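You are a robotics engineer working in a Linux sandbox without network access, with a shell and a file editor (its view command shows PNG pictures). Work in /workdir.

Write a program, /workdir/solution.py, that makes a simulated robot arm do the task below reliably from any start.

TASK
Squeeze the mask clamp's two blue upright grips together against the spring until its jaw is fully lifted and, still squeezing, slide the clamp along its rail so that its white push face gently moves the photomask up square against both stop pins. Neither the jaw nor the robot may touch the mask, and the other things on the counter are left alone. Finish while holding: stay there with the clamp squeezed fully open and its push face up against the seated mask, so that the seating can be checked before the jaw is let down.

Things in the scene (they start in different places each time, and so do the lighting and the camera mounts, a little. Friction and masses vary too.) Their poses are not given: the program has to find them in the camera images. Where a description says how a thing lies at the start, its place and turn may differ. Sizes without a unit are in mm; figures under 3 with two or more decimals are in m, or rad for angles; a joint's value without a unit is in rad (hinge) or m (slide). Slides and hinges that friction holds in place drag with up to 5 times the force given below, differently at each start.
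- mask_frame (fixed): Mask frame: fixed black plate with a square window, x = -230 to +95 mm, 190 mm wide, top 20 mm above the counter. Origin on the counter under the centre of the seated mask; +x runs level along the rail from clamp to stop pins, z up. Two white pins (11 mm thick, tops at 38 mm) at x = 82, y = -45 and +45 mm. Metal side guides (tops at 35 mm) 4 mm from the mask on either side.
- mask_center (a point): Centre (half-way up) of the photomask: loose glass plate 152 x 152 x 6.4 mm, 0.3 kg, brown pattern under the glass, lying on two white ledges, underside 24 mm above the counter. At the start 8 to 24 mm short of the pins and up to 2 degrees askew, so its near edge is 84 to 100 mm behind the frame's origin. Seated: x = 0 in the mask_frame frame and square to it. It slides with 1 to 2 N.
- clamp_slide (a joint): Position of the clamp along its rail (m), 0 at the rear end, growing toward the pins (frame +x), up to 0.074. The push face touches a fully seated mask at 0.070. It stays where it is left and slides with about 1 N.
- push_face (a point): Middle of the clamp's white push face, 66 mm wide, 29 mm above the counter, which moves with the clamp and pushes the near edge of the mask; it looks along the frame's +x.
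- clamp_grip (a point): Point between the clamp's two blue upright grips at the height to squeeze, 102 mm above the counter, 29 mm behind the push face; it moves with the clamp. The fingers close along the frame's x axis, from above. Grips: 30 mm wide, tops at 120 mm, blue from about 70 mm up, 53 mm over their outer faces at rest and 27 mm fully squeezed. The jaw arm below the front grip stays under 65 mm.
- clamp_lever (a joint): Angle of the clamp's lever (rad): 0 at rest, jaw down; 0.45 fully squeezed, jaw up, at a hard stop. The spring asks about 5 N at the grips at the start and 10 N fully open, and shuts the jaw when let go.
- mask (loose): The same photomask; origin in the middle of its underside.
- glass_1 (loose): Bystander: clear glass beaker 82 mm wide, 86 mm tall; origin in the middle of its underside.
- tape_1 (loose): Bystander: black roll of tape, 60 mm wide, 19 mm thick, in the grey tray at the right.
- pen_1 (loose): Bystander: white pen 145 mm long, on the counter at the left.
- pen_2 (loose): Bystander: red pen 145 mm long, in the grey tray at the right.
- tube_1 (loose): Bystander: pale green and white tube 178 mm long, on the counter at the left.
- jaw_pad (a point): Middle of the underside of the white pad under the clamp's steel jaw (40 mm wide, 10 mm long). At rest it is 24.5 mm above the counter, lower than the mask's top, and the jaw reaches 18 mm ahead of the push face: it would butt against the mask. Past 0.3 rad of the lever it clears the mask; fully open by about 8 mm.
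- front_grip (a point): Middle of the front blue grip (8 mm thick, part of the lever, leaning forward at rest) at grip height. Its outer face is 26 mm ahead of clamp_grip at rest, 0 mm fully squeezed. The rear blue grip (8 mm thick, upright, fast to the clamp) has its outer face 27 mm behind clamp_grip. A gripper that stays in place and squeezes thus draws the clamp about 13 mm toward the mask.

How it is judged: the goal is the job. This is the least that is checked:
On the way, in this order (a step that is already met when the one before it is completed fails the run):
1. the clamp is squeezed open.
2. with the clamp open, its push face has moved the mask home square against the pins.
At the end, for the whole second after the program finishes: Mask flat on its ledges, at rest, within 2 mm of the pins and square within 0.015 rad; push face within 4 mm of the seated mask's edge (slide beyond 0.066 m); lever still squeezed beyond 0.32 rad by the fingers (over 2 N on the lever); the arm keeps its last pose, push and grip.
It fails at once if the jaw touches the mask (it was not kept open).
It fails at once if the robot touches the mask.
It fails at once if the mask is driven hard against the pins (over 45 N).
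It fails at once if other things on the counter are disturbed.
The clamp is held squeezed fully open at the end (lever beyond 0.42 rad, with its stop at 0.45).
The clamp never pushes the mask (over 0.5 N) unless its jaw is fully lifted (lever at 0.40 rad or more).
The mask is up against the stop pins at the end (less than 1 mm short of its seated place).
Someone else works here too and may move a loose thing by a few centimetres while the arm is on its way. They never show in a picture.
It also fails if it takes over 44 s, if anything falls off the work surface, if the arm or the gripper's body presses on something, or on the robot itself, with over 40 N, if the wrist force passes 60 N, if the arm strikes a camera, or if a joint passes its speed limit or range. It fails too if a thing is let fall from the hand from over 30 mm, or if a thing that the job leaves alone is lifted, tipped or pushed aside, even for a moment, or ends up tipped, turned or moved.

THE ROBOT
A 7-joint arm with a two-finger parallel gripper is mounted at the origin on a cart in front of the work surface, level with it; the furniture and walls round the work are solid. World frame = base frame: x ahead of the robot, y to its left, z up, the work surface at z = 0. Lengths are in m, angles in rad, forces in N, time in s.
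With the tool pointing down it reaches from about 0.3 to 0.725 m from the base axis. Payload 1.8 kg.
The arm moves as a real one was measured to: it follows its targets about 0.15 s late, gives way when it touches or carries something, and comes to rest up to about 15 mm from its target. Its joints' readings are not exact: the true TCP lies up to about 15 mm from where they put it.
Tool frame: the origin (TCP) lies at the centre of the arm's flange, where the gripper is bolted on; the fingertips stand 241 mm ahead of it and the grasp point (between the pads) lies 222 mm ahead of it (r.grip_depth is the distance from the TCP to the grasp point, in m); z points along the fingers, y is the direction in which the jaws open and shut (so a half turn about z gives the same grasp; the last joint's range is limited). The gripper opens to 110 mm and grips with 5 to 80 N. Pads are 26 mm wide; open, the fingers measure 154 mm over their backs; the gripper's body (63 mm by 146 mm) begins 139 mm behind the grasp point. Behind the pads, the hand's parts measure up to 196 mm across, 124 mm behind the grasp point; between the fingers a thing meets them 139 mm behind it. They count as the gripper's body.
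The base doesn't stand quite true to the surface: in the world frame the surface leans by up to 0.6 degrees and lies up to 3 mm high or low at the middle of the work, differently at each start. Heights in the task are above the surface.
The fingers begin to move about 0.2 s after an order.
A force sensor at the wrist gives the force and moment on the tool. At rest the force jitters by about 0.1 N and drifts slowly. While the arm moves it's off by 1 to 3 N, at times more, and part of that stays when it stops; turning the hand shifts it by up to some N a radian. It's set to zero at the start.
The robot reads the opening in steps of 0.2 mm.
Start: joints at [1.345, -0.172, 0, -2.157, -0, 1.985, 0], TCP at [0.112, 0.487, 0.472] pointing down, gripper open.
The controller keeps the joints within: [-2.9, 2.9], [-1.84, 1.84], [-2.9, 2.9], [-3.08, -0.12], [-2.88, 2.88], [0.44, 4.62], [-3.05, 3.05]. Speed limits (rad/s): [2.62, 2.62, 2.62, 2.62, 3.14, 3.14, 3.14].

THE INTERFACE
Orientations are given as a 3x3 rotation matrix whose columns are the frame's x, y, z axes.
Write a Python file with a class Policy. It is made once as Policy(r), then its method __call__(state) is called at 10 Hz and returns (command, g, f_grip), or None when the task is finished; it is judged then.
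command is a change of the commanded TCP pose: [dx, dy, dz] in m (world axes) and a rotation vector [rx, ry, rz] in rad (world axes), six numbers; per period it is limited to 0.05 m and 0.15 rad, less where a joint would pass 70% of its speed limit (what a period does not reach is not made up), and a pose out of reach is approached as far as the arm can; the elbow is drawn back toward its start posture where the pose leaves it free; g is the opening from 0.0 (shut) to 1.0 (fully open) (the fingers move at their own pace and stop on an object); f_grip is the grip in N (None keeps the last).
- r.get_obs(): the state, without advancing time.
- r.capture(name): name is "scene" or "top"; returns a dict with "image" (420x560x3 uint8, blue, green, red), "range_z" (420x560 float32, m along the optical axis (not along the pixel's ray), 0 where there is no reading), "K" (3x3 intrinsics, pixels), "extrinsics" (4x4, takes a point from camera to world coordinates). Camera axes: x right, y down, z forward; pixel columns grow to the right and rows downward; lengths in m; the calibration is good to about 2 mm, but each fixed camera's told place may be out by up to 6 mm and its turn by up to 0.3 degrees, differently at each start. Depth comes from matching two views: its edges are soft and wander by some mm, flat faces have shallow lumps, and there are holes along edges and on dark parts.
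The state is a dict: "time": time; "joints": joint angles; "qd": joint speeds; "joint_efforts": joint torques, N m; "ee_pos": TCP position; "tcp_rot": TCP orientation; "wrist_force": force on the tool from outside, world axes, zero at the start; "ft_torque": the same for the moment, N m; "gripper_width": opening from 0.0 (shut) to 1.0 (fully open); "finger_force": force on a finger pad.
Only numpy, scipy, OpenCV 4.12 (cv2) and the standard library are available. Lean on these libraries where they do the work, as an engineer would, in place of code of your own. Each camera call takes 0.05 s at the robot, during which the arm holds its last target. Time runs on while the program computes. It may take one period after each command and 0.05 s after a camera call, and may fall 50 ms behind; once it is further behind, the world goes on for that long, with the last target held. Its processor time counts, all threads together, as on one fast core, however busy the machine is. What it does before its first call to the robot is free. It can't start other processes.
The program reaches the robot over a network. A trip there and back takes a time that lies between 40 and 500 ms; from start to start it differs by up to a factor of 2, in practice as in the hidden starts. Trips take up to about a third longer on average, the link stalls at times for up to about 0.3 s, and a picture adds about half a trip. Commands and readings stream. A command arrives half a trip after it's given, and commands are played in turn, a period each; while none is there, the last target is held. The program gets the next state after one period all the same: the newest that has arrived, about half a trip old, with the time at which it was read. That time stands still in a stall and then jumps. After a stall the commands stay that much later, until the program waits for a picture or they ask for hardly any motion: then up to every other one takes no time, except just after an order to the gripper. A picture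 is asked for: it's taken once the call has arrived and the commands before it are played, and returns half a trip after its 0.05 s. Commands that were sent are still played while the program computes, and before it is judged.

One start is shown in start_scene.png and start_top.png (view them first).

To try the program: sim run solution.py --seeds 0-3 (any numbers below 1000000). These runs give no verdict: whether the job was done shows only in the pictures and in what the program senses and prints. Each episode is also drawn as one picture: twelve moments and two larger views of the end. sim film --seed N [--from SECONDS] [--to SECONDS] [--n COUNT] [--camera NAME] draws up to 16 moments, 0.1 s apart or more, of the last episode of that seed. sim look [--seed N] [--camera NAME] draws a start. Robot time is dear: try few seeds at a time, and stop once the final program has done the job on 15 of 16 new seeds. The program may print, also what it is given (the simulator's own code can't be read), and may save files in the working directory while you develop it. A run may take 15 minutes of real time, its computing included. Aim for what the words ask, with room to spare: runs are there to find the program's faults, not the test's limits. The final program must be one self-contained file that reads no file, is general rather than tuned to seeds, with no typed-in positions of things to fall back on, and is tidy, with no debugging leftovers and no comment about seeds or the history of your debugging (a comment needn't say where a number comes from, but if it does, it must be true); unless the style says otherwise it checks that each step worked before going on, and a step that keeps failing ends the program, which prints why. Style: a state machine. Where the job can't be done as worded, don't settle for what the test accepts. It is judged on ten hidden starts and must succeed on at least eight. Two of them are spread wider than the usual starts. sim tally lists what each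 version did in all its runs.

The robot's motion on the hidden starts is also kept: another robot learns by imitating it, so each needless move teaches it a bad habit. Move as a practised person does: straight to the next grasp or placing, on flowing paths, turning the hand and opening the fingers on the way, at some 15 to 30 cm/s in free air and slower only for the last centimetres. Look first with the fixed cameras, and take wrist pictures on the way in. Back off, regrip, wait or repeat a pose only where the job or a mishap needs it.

View /workdir/start_scene.png

View /workdir/start_top.png

```bash
cd /workdir; ls -la; sim --help; sim run --help; sim look --help; sim film --help; python3 -c "import numpy, scipy, cv2; print(numpy.__version__, scipy.__version__, cv2.__version__)"; nproc
```

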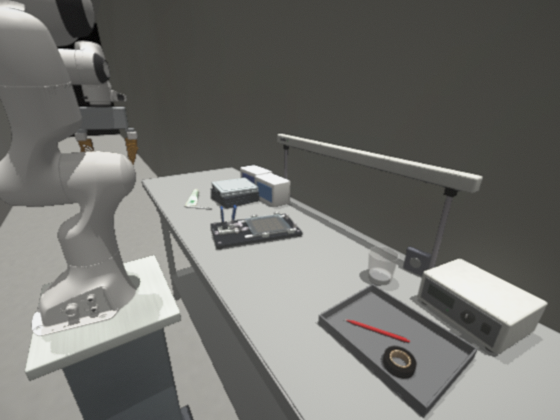

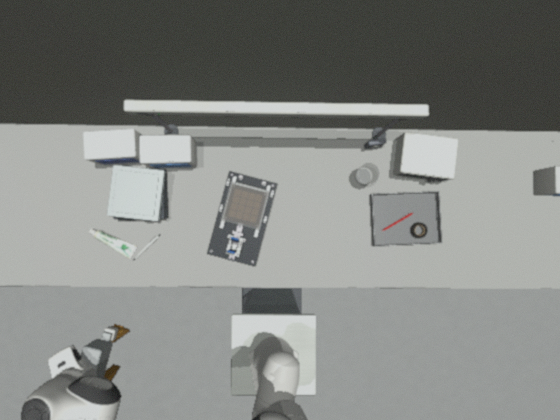

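```text
total 612
drwxr-xr-x  3 agent agent   4096 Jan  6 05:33 .
drwxr-xr-x 23 root  root    4096 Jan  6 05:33 ..
drwxr-xr-x  2 agent agent   4096 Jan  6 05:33 pics
-rw-r--r--  1 agent agent 275019 Jan  1  1970 start_scene.png
-rw-r--r--  1 agent agent 332023 Jan  1  1970 start_top.png
usage: sim [-h] {run,look,film,tally} ...

positional arguments:
  {run,look,film,tally}

options:
  -h, --help            show this help message and exit
usage: sim run [-h] [--seeds SEEDS] [--film] program

positional arguments:
  program

options:
  -h, --help     show this help message and exit
  --seeds SEEDS
  --film
usage: sim look [-h] [--seed SEED] [--camera CAMERA]

options:
  -h, --help       show this help message and exit
  --seed SEED
  --camera CAMERA
usage: sim film [-h] [--seed SEED] [--from START] [--to STOP] [--n N]
                [--camera CAMERA]

options:
  -h, --help       show this help message and exit
  --seed SEED
  --from START
  --to STOP
  --n N
  --camera CAMERA
2.3.5 1.16.1 4.12.0
4
```

```bash
cd /workdir; mkdir -p data; cat > grab.py <<'E'
import numpy as np, pickle, time, os
class Policy:
    def __init__(s, r):
        s.r=r
        print([a for a in dir(r) if not a.startswith('_')], r.grip_depth)
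        o=r.get_obs(); print(o)
        d={'obs':o}
        for n in ('top','scene'):
            d[n]=[r.capture(n) for _ in range(3)]
            print(n, r.get_obs()['time'])
        k=len(os.listdir('/workdir/data'))
        pickle.dump(d,open('/workdir/data/g%d_%d.pkl'%(k,int(time.time()*1000)%100000),'wb'))
    def __call__(s, st):
        return None
E
sim run grab.py --seeds 0; ls data pics
```

```text
seed 0: ran (2.66 s)
  peaks (forces smoothed over 0.04 s; joint_speed as a share of its limit): {'wrist_N': 0.06, 'joint_speed': 0.0}
  printed:
    ['Unreachable', 'capture', 'get_obs', 'grip_depth'] 0.2224
    {'time': 0.0, 'joints': array([ 1.34499043e+00, -1.68259634e-01,  1.85342388e-05, -2.15651631e+00,
           -2.14856226e-07,  1.98541088e+00,  1.81197593e-05]), 'qd': array([-2.65776817e-03, -1.11087203e-03, -2.14920565e-03,  8.43806228e-06,
            1.04437505e-03,  4.40807755e-03,  4.69307823e-04]), 'joint_efforts': array([ -0.04800791, -28.02079177,  -0.22048553,  25.53639739,
             0.74542345,   2.69032616,  -0.06461761]), 'ee_pos': array([0.11206693, 0.4878764 , 0.47082936]), 'tcp_rot': array([[ 2.23890739e-01,  9.74614044e-01, -6.33881579e-04],
           [ 9.74610096e-01, -2.23891636e-01, -2.77429620e-03],
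           [-2.84578882e-03,  3.35183967e-06, -9.99995951e-01]]), 'wrist_force': array([0., 0., 0.]), 'ft_torque': array([-0.00195024, -0.00126149, -0.00293348]), 'finger_force': 0.0, 'gripper_width': 0.9997737556561086}
    top 0.6
    scene 1.3
1 run
data:
g0_27708.pkl

pics:
```

```bash
cd /workdir; sim run grab.py --seeds 1-7 | grep -E "seed|top|scene"; ls data pics; cat > v.py <<'E'
import pickle,glob,numpy as np,cv2
np.set_printoptions(precision=4,suppress=True,linewidth=160)
fs=sorted(glob.glob('data/g*.pkl'))
rows=[];rows2=[]
for f in fs:
    d=pickle.load(open(f,'rb'))
    if f==fs[0] or f==fs[1]:
      for n in ('top','scene'): print(d[n][0]['K'],d[n][0]['extrinsics'])
    rows.append(cv2.resize(d['top'][0]['image'][150:290,180:360],None,fx=2.6,fy=2.6,interpolation=cv2.INTER_CUBIC))
    rows2.append(cv2.resize(d['scene'][0]['image'][170:310,180:360],None,fx=2.6,fy=2.6,interpolation=cv2.INTER_CUBIC))
cv2.imwrite('a.png',np.vstack([np.hstack(rows[:4]),np.hstack(rows[4:8])]))
cv2.imwrite('b.png',np.vstack([np.hstack(rows2[:4]),np.hstack(rows2[4:8])]))
E
python3 v.py
```

View /workdir/a.png

View /workdir/b.png

```text
seed 1: ran (2.74 s)
    top 0.675
    scene 1.3917
seed 2: ran (2.61 s)
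    top 0.6333
    scene 1.25
seed 3: ran (2.33 s)
    top 0.4583
    scene 0.9833
seed 4: ran (2.36 s)
    top 0.475
    scene 1.0083
seed 5: ran (2.92 s)
    top 0.7833
    scene 1.5583
seed 6: ran (2.82 s)
    top 0.625
    scene 1.45
seed 7: ran (2.43 s)
    top 0.525
    scene 1.075
data:
g0_27708.pkl
g1_43506.pkl
g2_43847.pkl
g3_44240.pkl
g4_45767.pkl
g5_51955.pkl
g6_51997.pkl
g7_52474.pkl

pics:
[[366.9201   0.     276.223 ]
 [  0.     366.9201 208.1968]
 [  0.       0.       1.    ]] [[ 0.0027 -0.9984  0.0572  0.5024]
 [-1.     -0.0025  0.0042  0.0242]
 [-0.0041 -0.0572 -0.9984  1.4029]
 [ 0.      0.      0.      1.    ]]
[[278.6794   0.     280.7697]
 [  0.     278.6794 211.7203]
 [  0.       0.       1.    ]] [[ 0.8299 -0.2373  0.505   0.0442]
 [-0.557  -0.2982  0.7752 -0.7817]
 [-0.0334 -0.9245 -0.3796  0.4731]
 [ 0.      0.      0.      1.    ]]
[[366.9201   0.     276.223 ]
 [  0.     366.9201 208.1968]
 [  0.       0.       1.    ]] [[-0.0125 -0.9986  0.0506  0.4894]
 [-0.9999  0.0128  0.0054  0.0093]
 [-0.006  -0.0506 -0.9987  1.4164]
 [ 0.      0.      0.      1.    ]]
[[278.6794   0.     280.7697]
 [  0.     278.6794 211.7203]
 [  0.       0.       1.    ]] [[ 0.8465 -0.1763  0.5024  0.0442]
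 [-0.5315 -0.3358  0.7777 -0.7691]
 [ 0.0316 -0.9253 -0.378   0.4778]
 [ 0.      0.      0.      1.    ]]
```

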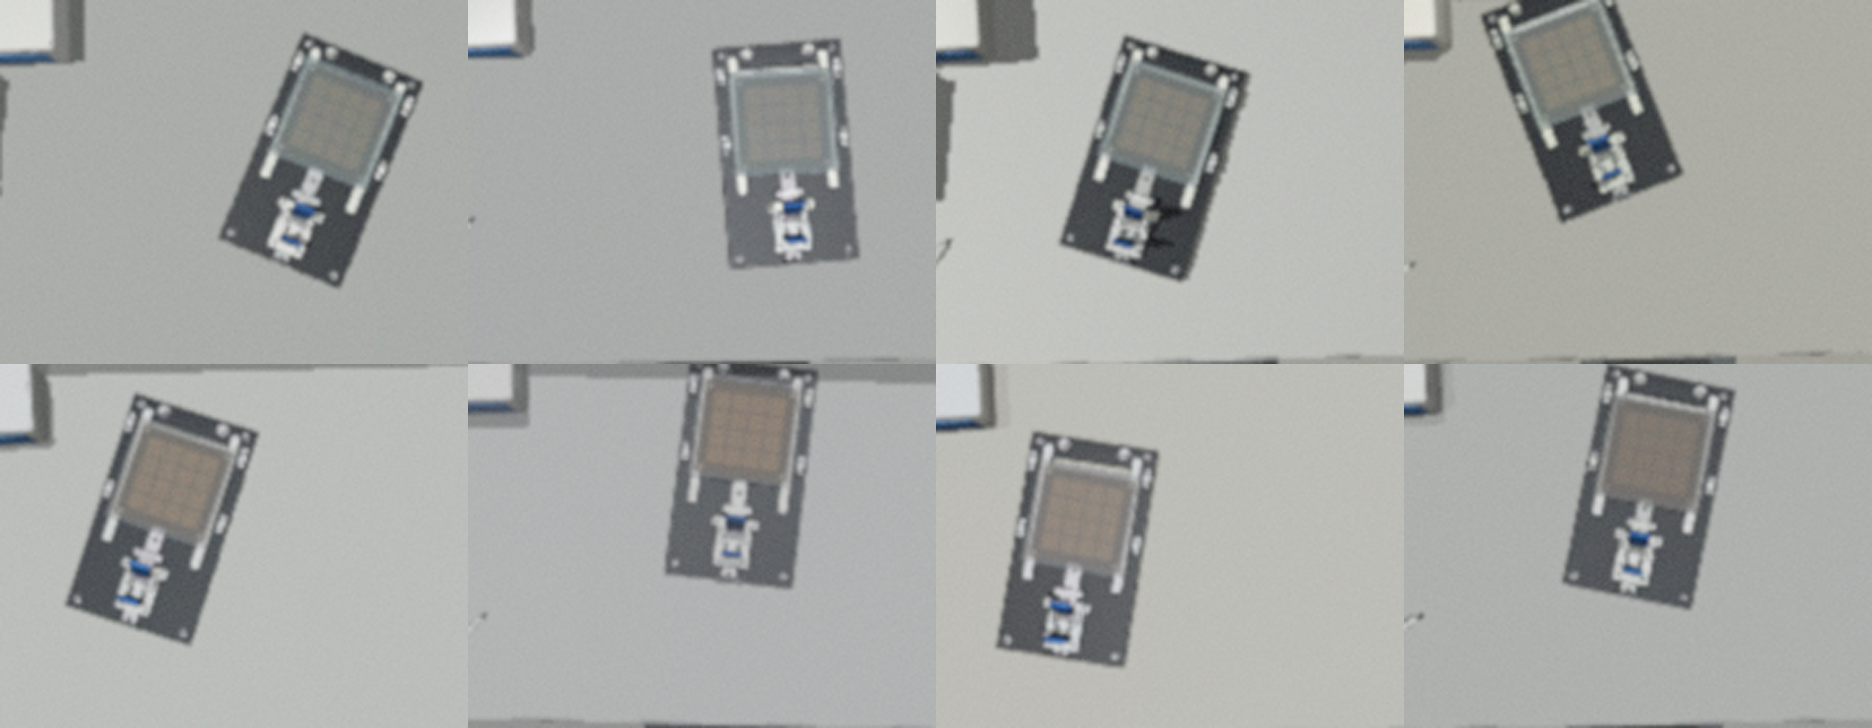

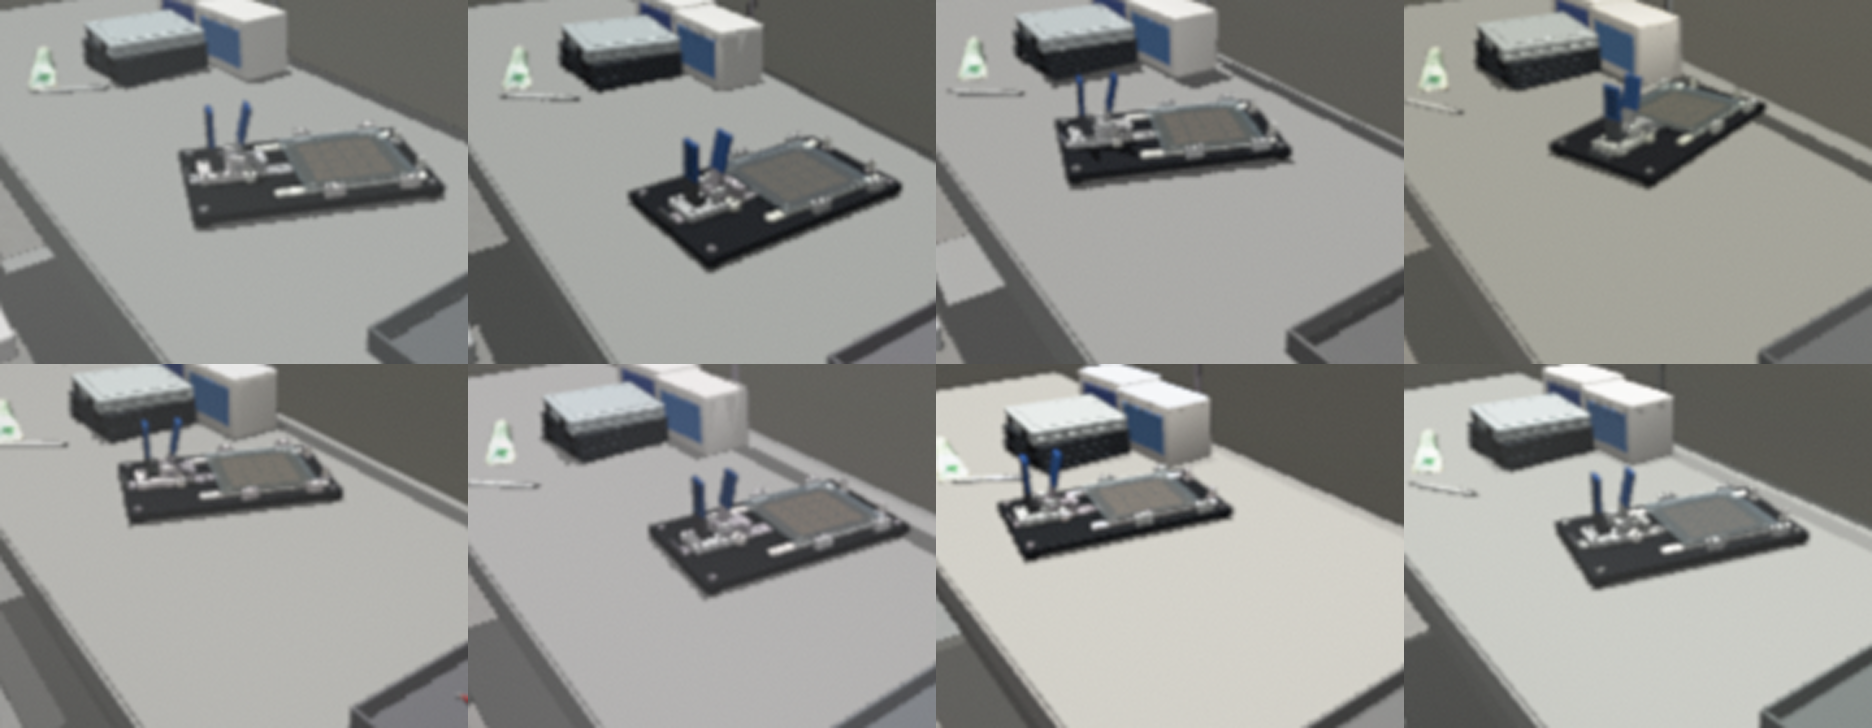

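```bash
cd /workdir; cat > v2.py <<'E'
import pickle,glob,numpy as np,cv2
np.set_printoptions(precision=4,suppress=True,linewidth=160)
fs=sorted(glob.glob('data/g*.pkl'))
def cloud(c):
    z=c['range_z'];K=c['K'];T=c['extrinsics'];v,u=np.mgrid[:z.shape[0],:z.shape[1]]
    p=np.stack([(u-K[0,2])/K[0,0]*z,(v-K[1,2])/K[1,1]*z,z],-1)
    return p@T[:3,:3].T+T[:3,3], z>0
def col(h,ok,lo,hi):
    im=cv2.applyColorMap(np.clip((h-lo)/(hi-lo)*255,0,255).astype(np.uint8),cv2.COLORMAP_TURBO); im[~ok]=0; return im
if __name__=='__main__':
  out=[]
  for f in fs[:2]:
    d=pickle.load(open(f,'rb'))
    row=[]
    for n,sl in (('top',np.s_[150:290,200:340]),('scene',np.s_[170:310,200:340])):
        P,ok=cloud(d[n][0])
        row+= [cv2.resize(d[n][0]['image'][sl],None,fx=3.4,fy=3.4,interpolation=cv2.INTER_NEAREST),cv2.resize(col(P[...,2],ok,-.02,.13)[sl],None,fx=3.4,fy=3.4,interpolation=cv2.INTER_NEAREST)]
        P2,ok2=cloud(d[n][1]); print(n,np.std((P-P2)[sl][(ok&ok2)[sl]],0), np.median(abs(P-P2)[sl][(ok&ok2)[sl]],0))
    out.append(np.hstack(row))
  cv2.imwrite('a.png',np.vstack(out))
  P,ok=cloud(d['top'][0]);P2,ok2=cloud(d['scene'][0])
  cv2.imwrite('b.png',np.hstack([col(P[...,2],ok,-.02,.5),col(P2[...,2],ok2,-.02,.5)]))
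  P,ok=cloud(d['top'][0]); print(P[95:120:2,280])
E
python3 v2.py
```

View /workdir/a.png

View /workdir/b.png

```text
top [0.0006 0.0006 0.005 ] [0.0002 0.0002 0.0033]
scene [0.0025 0.0048 0.0024] [0.0012 0.0021 0.0013]
top [0.0006 0.0006 0.0051] [0.0002 0.0002 0.0033]
scene [0.0028 0.0051 0.0027] [0.0012 0.0021 0.0013]
[[ 0.879  -0.0004  0.3481]
 [ 0.8792 -0.0004  0.331 ]
 [ 0.8786 -0.0005  0.3152]
 [ 0.8778 -0.0006  0.2998]
 [ 0.8785 -0.0007  0.2794]
 [ 0.8747 -0.0006  0.2717]
 [ 0.8578 -0.0003  0.3032]
 [ 0.8478 -0.0001  0.3149]
 [ 0.8404  0.      0.3185]
 [ 0.8344  0.0001  0.3181]
 [ 0.8295  0.0001  0.3141]
 [ 0.8302  0.      0.2912]
 [ 0.4894  0.0093  1.4164]]
```

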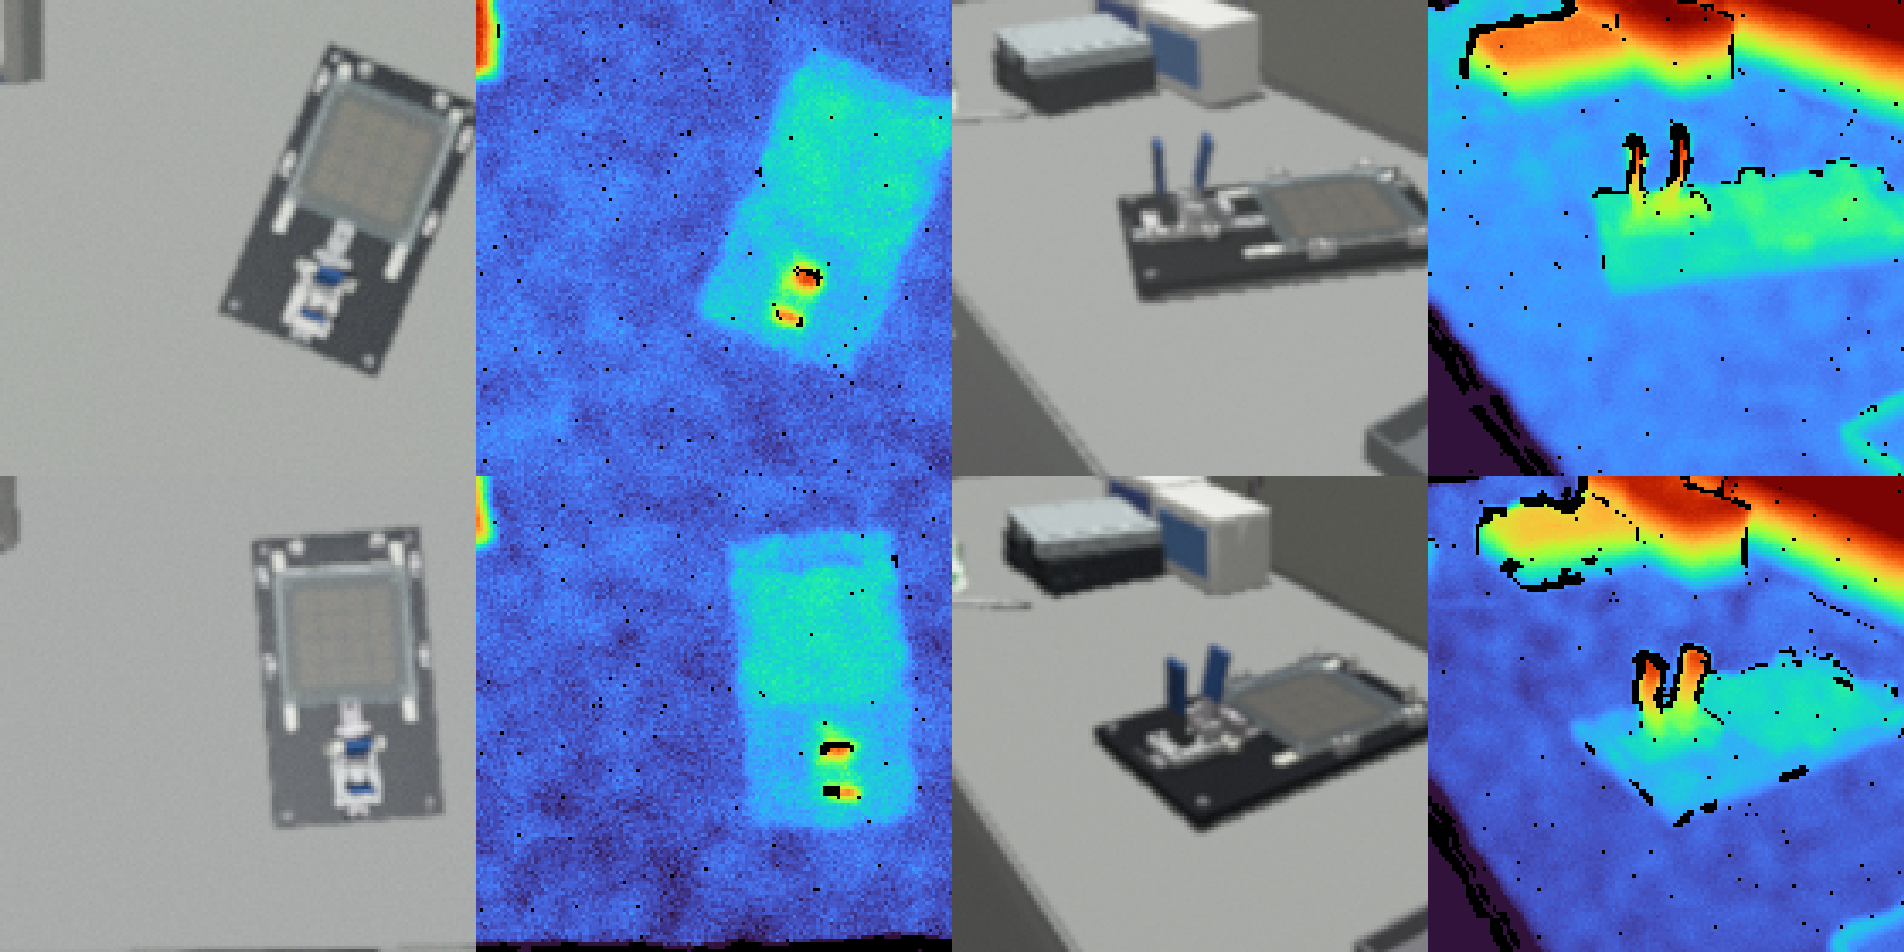

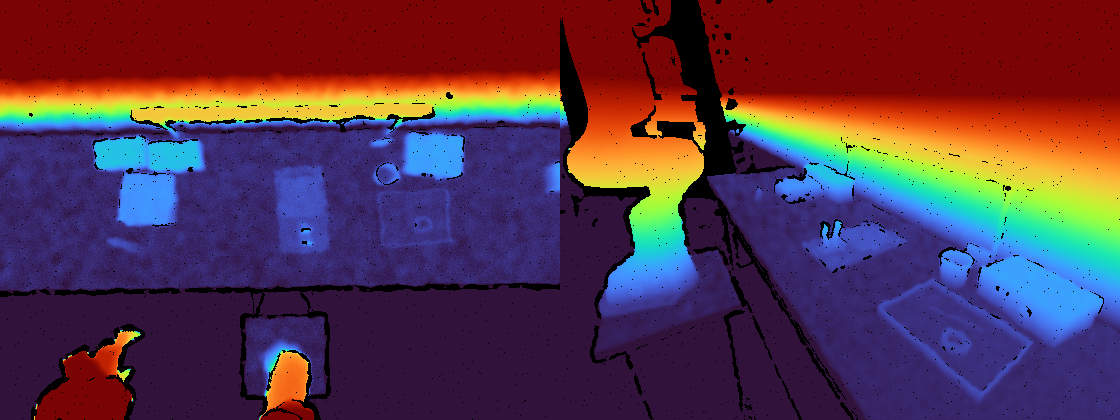

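```bash
cd /workdir; cat > per.py <<'E'
import numpy as np, cv2
from scipy import ndimage, optimize
PLATE_X=(-0.230,0.095); PLATE_HALF=0.095; PLATE_TOP=0.020
class View:
    def __init__(s,shot):
        s.image=shot['image'].astype(np.float32); s.K=shot['K']; s.R=shot['extrinsics'][:3,:3]; s.eye=shot['extrinsics'][:3,3]; s.depth=shot['range_z']
    def cloud(s):
        v,u=np.indices(s.depth.shape,dtype=np.float32)
        rays=np.stack([(u-s.K[0,2])/s.K[0,0],(v-s.K[1,2])/s.K[1,1],np.ones_like(u)],-1)
        return (rays*s.depth[...,None])@s.R.T+s.eye
    def project(s,p):
        c=(p-s.eye)@s.R
        return c[...,:2]/c[...,2:]*[s.K[0,0],s.K[1,1]]+s.K[:2,2]
    def sample(s,img,p):
        uv=s.project(p)
        return ndimage.map_coordinates(img,[uv[...,1],uv[...,0]],order=1,mode='nearest')
def counter(view,P):
    q=P[::3,::3][view.depth[::3,::3]>0]
    q=q[(q[:,0]>0.3)&(q[:,0]<0.8)&(abs(q[:,1])<0.5)&(abs(q[:,2])<0.04)]
    A=np.c_[q[:,:2],np.ones(len(q))]; c=np.array([0,0,np.median(q[:,2])])
    for tol in (0.015,0.01,0.007,0.007):
        k=abs(q[:,2]-A@c)<tol; c=np.linalg.lstsq(A[k],q[k,2],rcond=None)[0]
    return c
def pose(x,y,yaw,c):
    z=np.array([-c[0],-c[1],1]);z/=np.linalg.norm(z)
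    yy=np.cross(z,[np.cos(yaw),np.sin(yaw),0]);yy/=np.linalg.norm(yy)
    return np.array([x,y,c@[x,y,1]]),np.c_[np.cross(yy,z),yy,z]
def coarse(view):
    P=view.cloud();c=counter(view,P)
    h=P[...,2]-P[...,:2]@c[:2]-c[2]; ok=view.depth>0
    hs=cv2.blur(np.where(ok,h,0),(3,3))/np.maximum(cv2.blur(ok*1.0,(3,3)),1e-3)
    m=cv2.morphologyEx(((hs>0.011)&(hs<0.14)).astype(np.uint8),cv2.MORPH_OPEN,np.ones((5,5)))
    n,lab,st,_=cv2.connectedComponentsWithStats(m)
    best=[]
    for i in range(1,n):
        if st[i,4]<2000: continue
        k=(lab==i)&ok; q=P[k]
        (cx,cy),(a,b),ang=cv2.minAreaRect(q[:,:2].astype(np.float32))
        ang=np.radians(ang)
        if a<b: a,b,ang=b,a,ang+np.pi/2
        d=np.array([np.cos(ang),np.sin(ang)])
        tall=q[h[k]>0.06]
        if len(tall)<5: continue
        if (tall[:,:2].mean(0)-[cx,cy])@d>0: d=-d
        best.append((abs(a-.325)+abs(b-.19),*(np.array([cx,cy])+0.0675*d),np.arctan2(d[1],d[0])))
    return min(best),c
E
cat > v3.py <<'E'
import pickle,glob,time
from per import *
np.set_printoptions(precision=4,suppress=True,linewidth=160)
ims=[]
for f in sorted(glob.glob('data/g*.pkl')):
    d=pickle.load(open(f,'rb'))
    v=View(d['top'][0]);t=time.time();b,c=coarse(v);print(np.array(b),c,time.time()-t, counter(View(d['scene'][0]),View(d['scene'][0]).cloud()))
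    o,R=pose(*b[1:],c)
    X,Y=np.meshgrid(np.arange(.115,-.25,-.001),np.arange(.115,-.115,-.001),indexing='ij')
    p=o+np.stack([X,Y,0*X+.02],-1)@R.T
    uv=v.project(p).astype(np.float32)
    im=cv2.remap(d['top'][0]['image'],uv,None,cv2.INTER_CUBIC)
    cv2.rectangle(im,(20,20),(210,345),(0,0,255),1)
    ims.append(im)
cv2.imwrite('a.png',cv2.resize(np.vstack([np.hstack(ims[:4]),np.hstack(ims[4:])]),None,fx=1.7,fy=1.7))
E
python3 v3.py
```

View /workdir/a.png

```text
[ 0.0207  0.633  -0.1012 -0.3765] [-0.0021  0.0045 -0.0004] 0.03545522689819336 [-0.001   0.0091  0.0092]
[ 0.0157  0.6219 -0.077   0.0755] [ 0.0076 -0.0014 -0.0077] 0.011819839477539062 [ 0.0147 -0.0014 -0.0104]
[ 0.0194  0.6217  0.0457 -0.3156] [0.0044 0.0074 0.0041] 0.012958526611328125 [ 0.0068  0.0106 -0.0047]
[0.0207 0.6996 0.1396 0.3332] [-0.0078  0.002  -0.0009] 0.011157035827636719 [-0.0056  0.0004  0.0024]
[ 0.0184  0.6503  0.114  -0.3301] [-0.0075 -0.0029  0.0011] 0.011278390884399414 [-0.0053 -0.0043  0.009 ]
[ 0.0139  0.6915 -0.0298 -0.1032] [-0.0053 -0.0012  0.006 ] 0.01104426383972168 [-0.0003  0.0007  0.0094]
[ 0.0185  0.5932  0.1647 -0.1671] [ 0.0014  0.009  -0.007 ] 0.010652542114257812 [ 0.0019  0.0053 -0.003 ]
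[ 0.0143  0.6627 -0.0152 -0.2337] [ 0.0096  0.007  -0.0004] 0.011226177215576172 [ 0.0083  0.0077 -0.0058]
```

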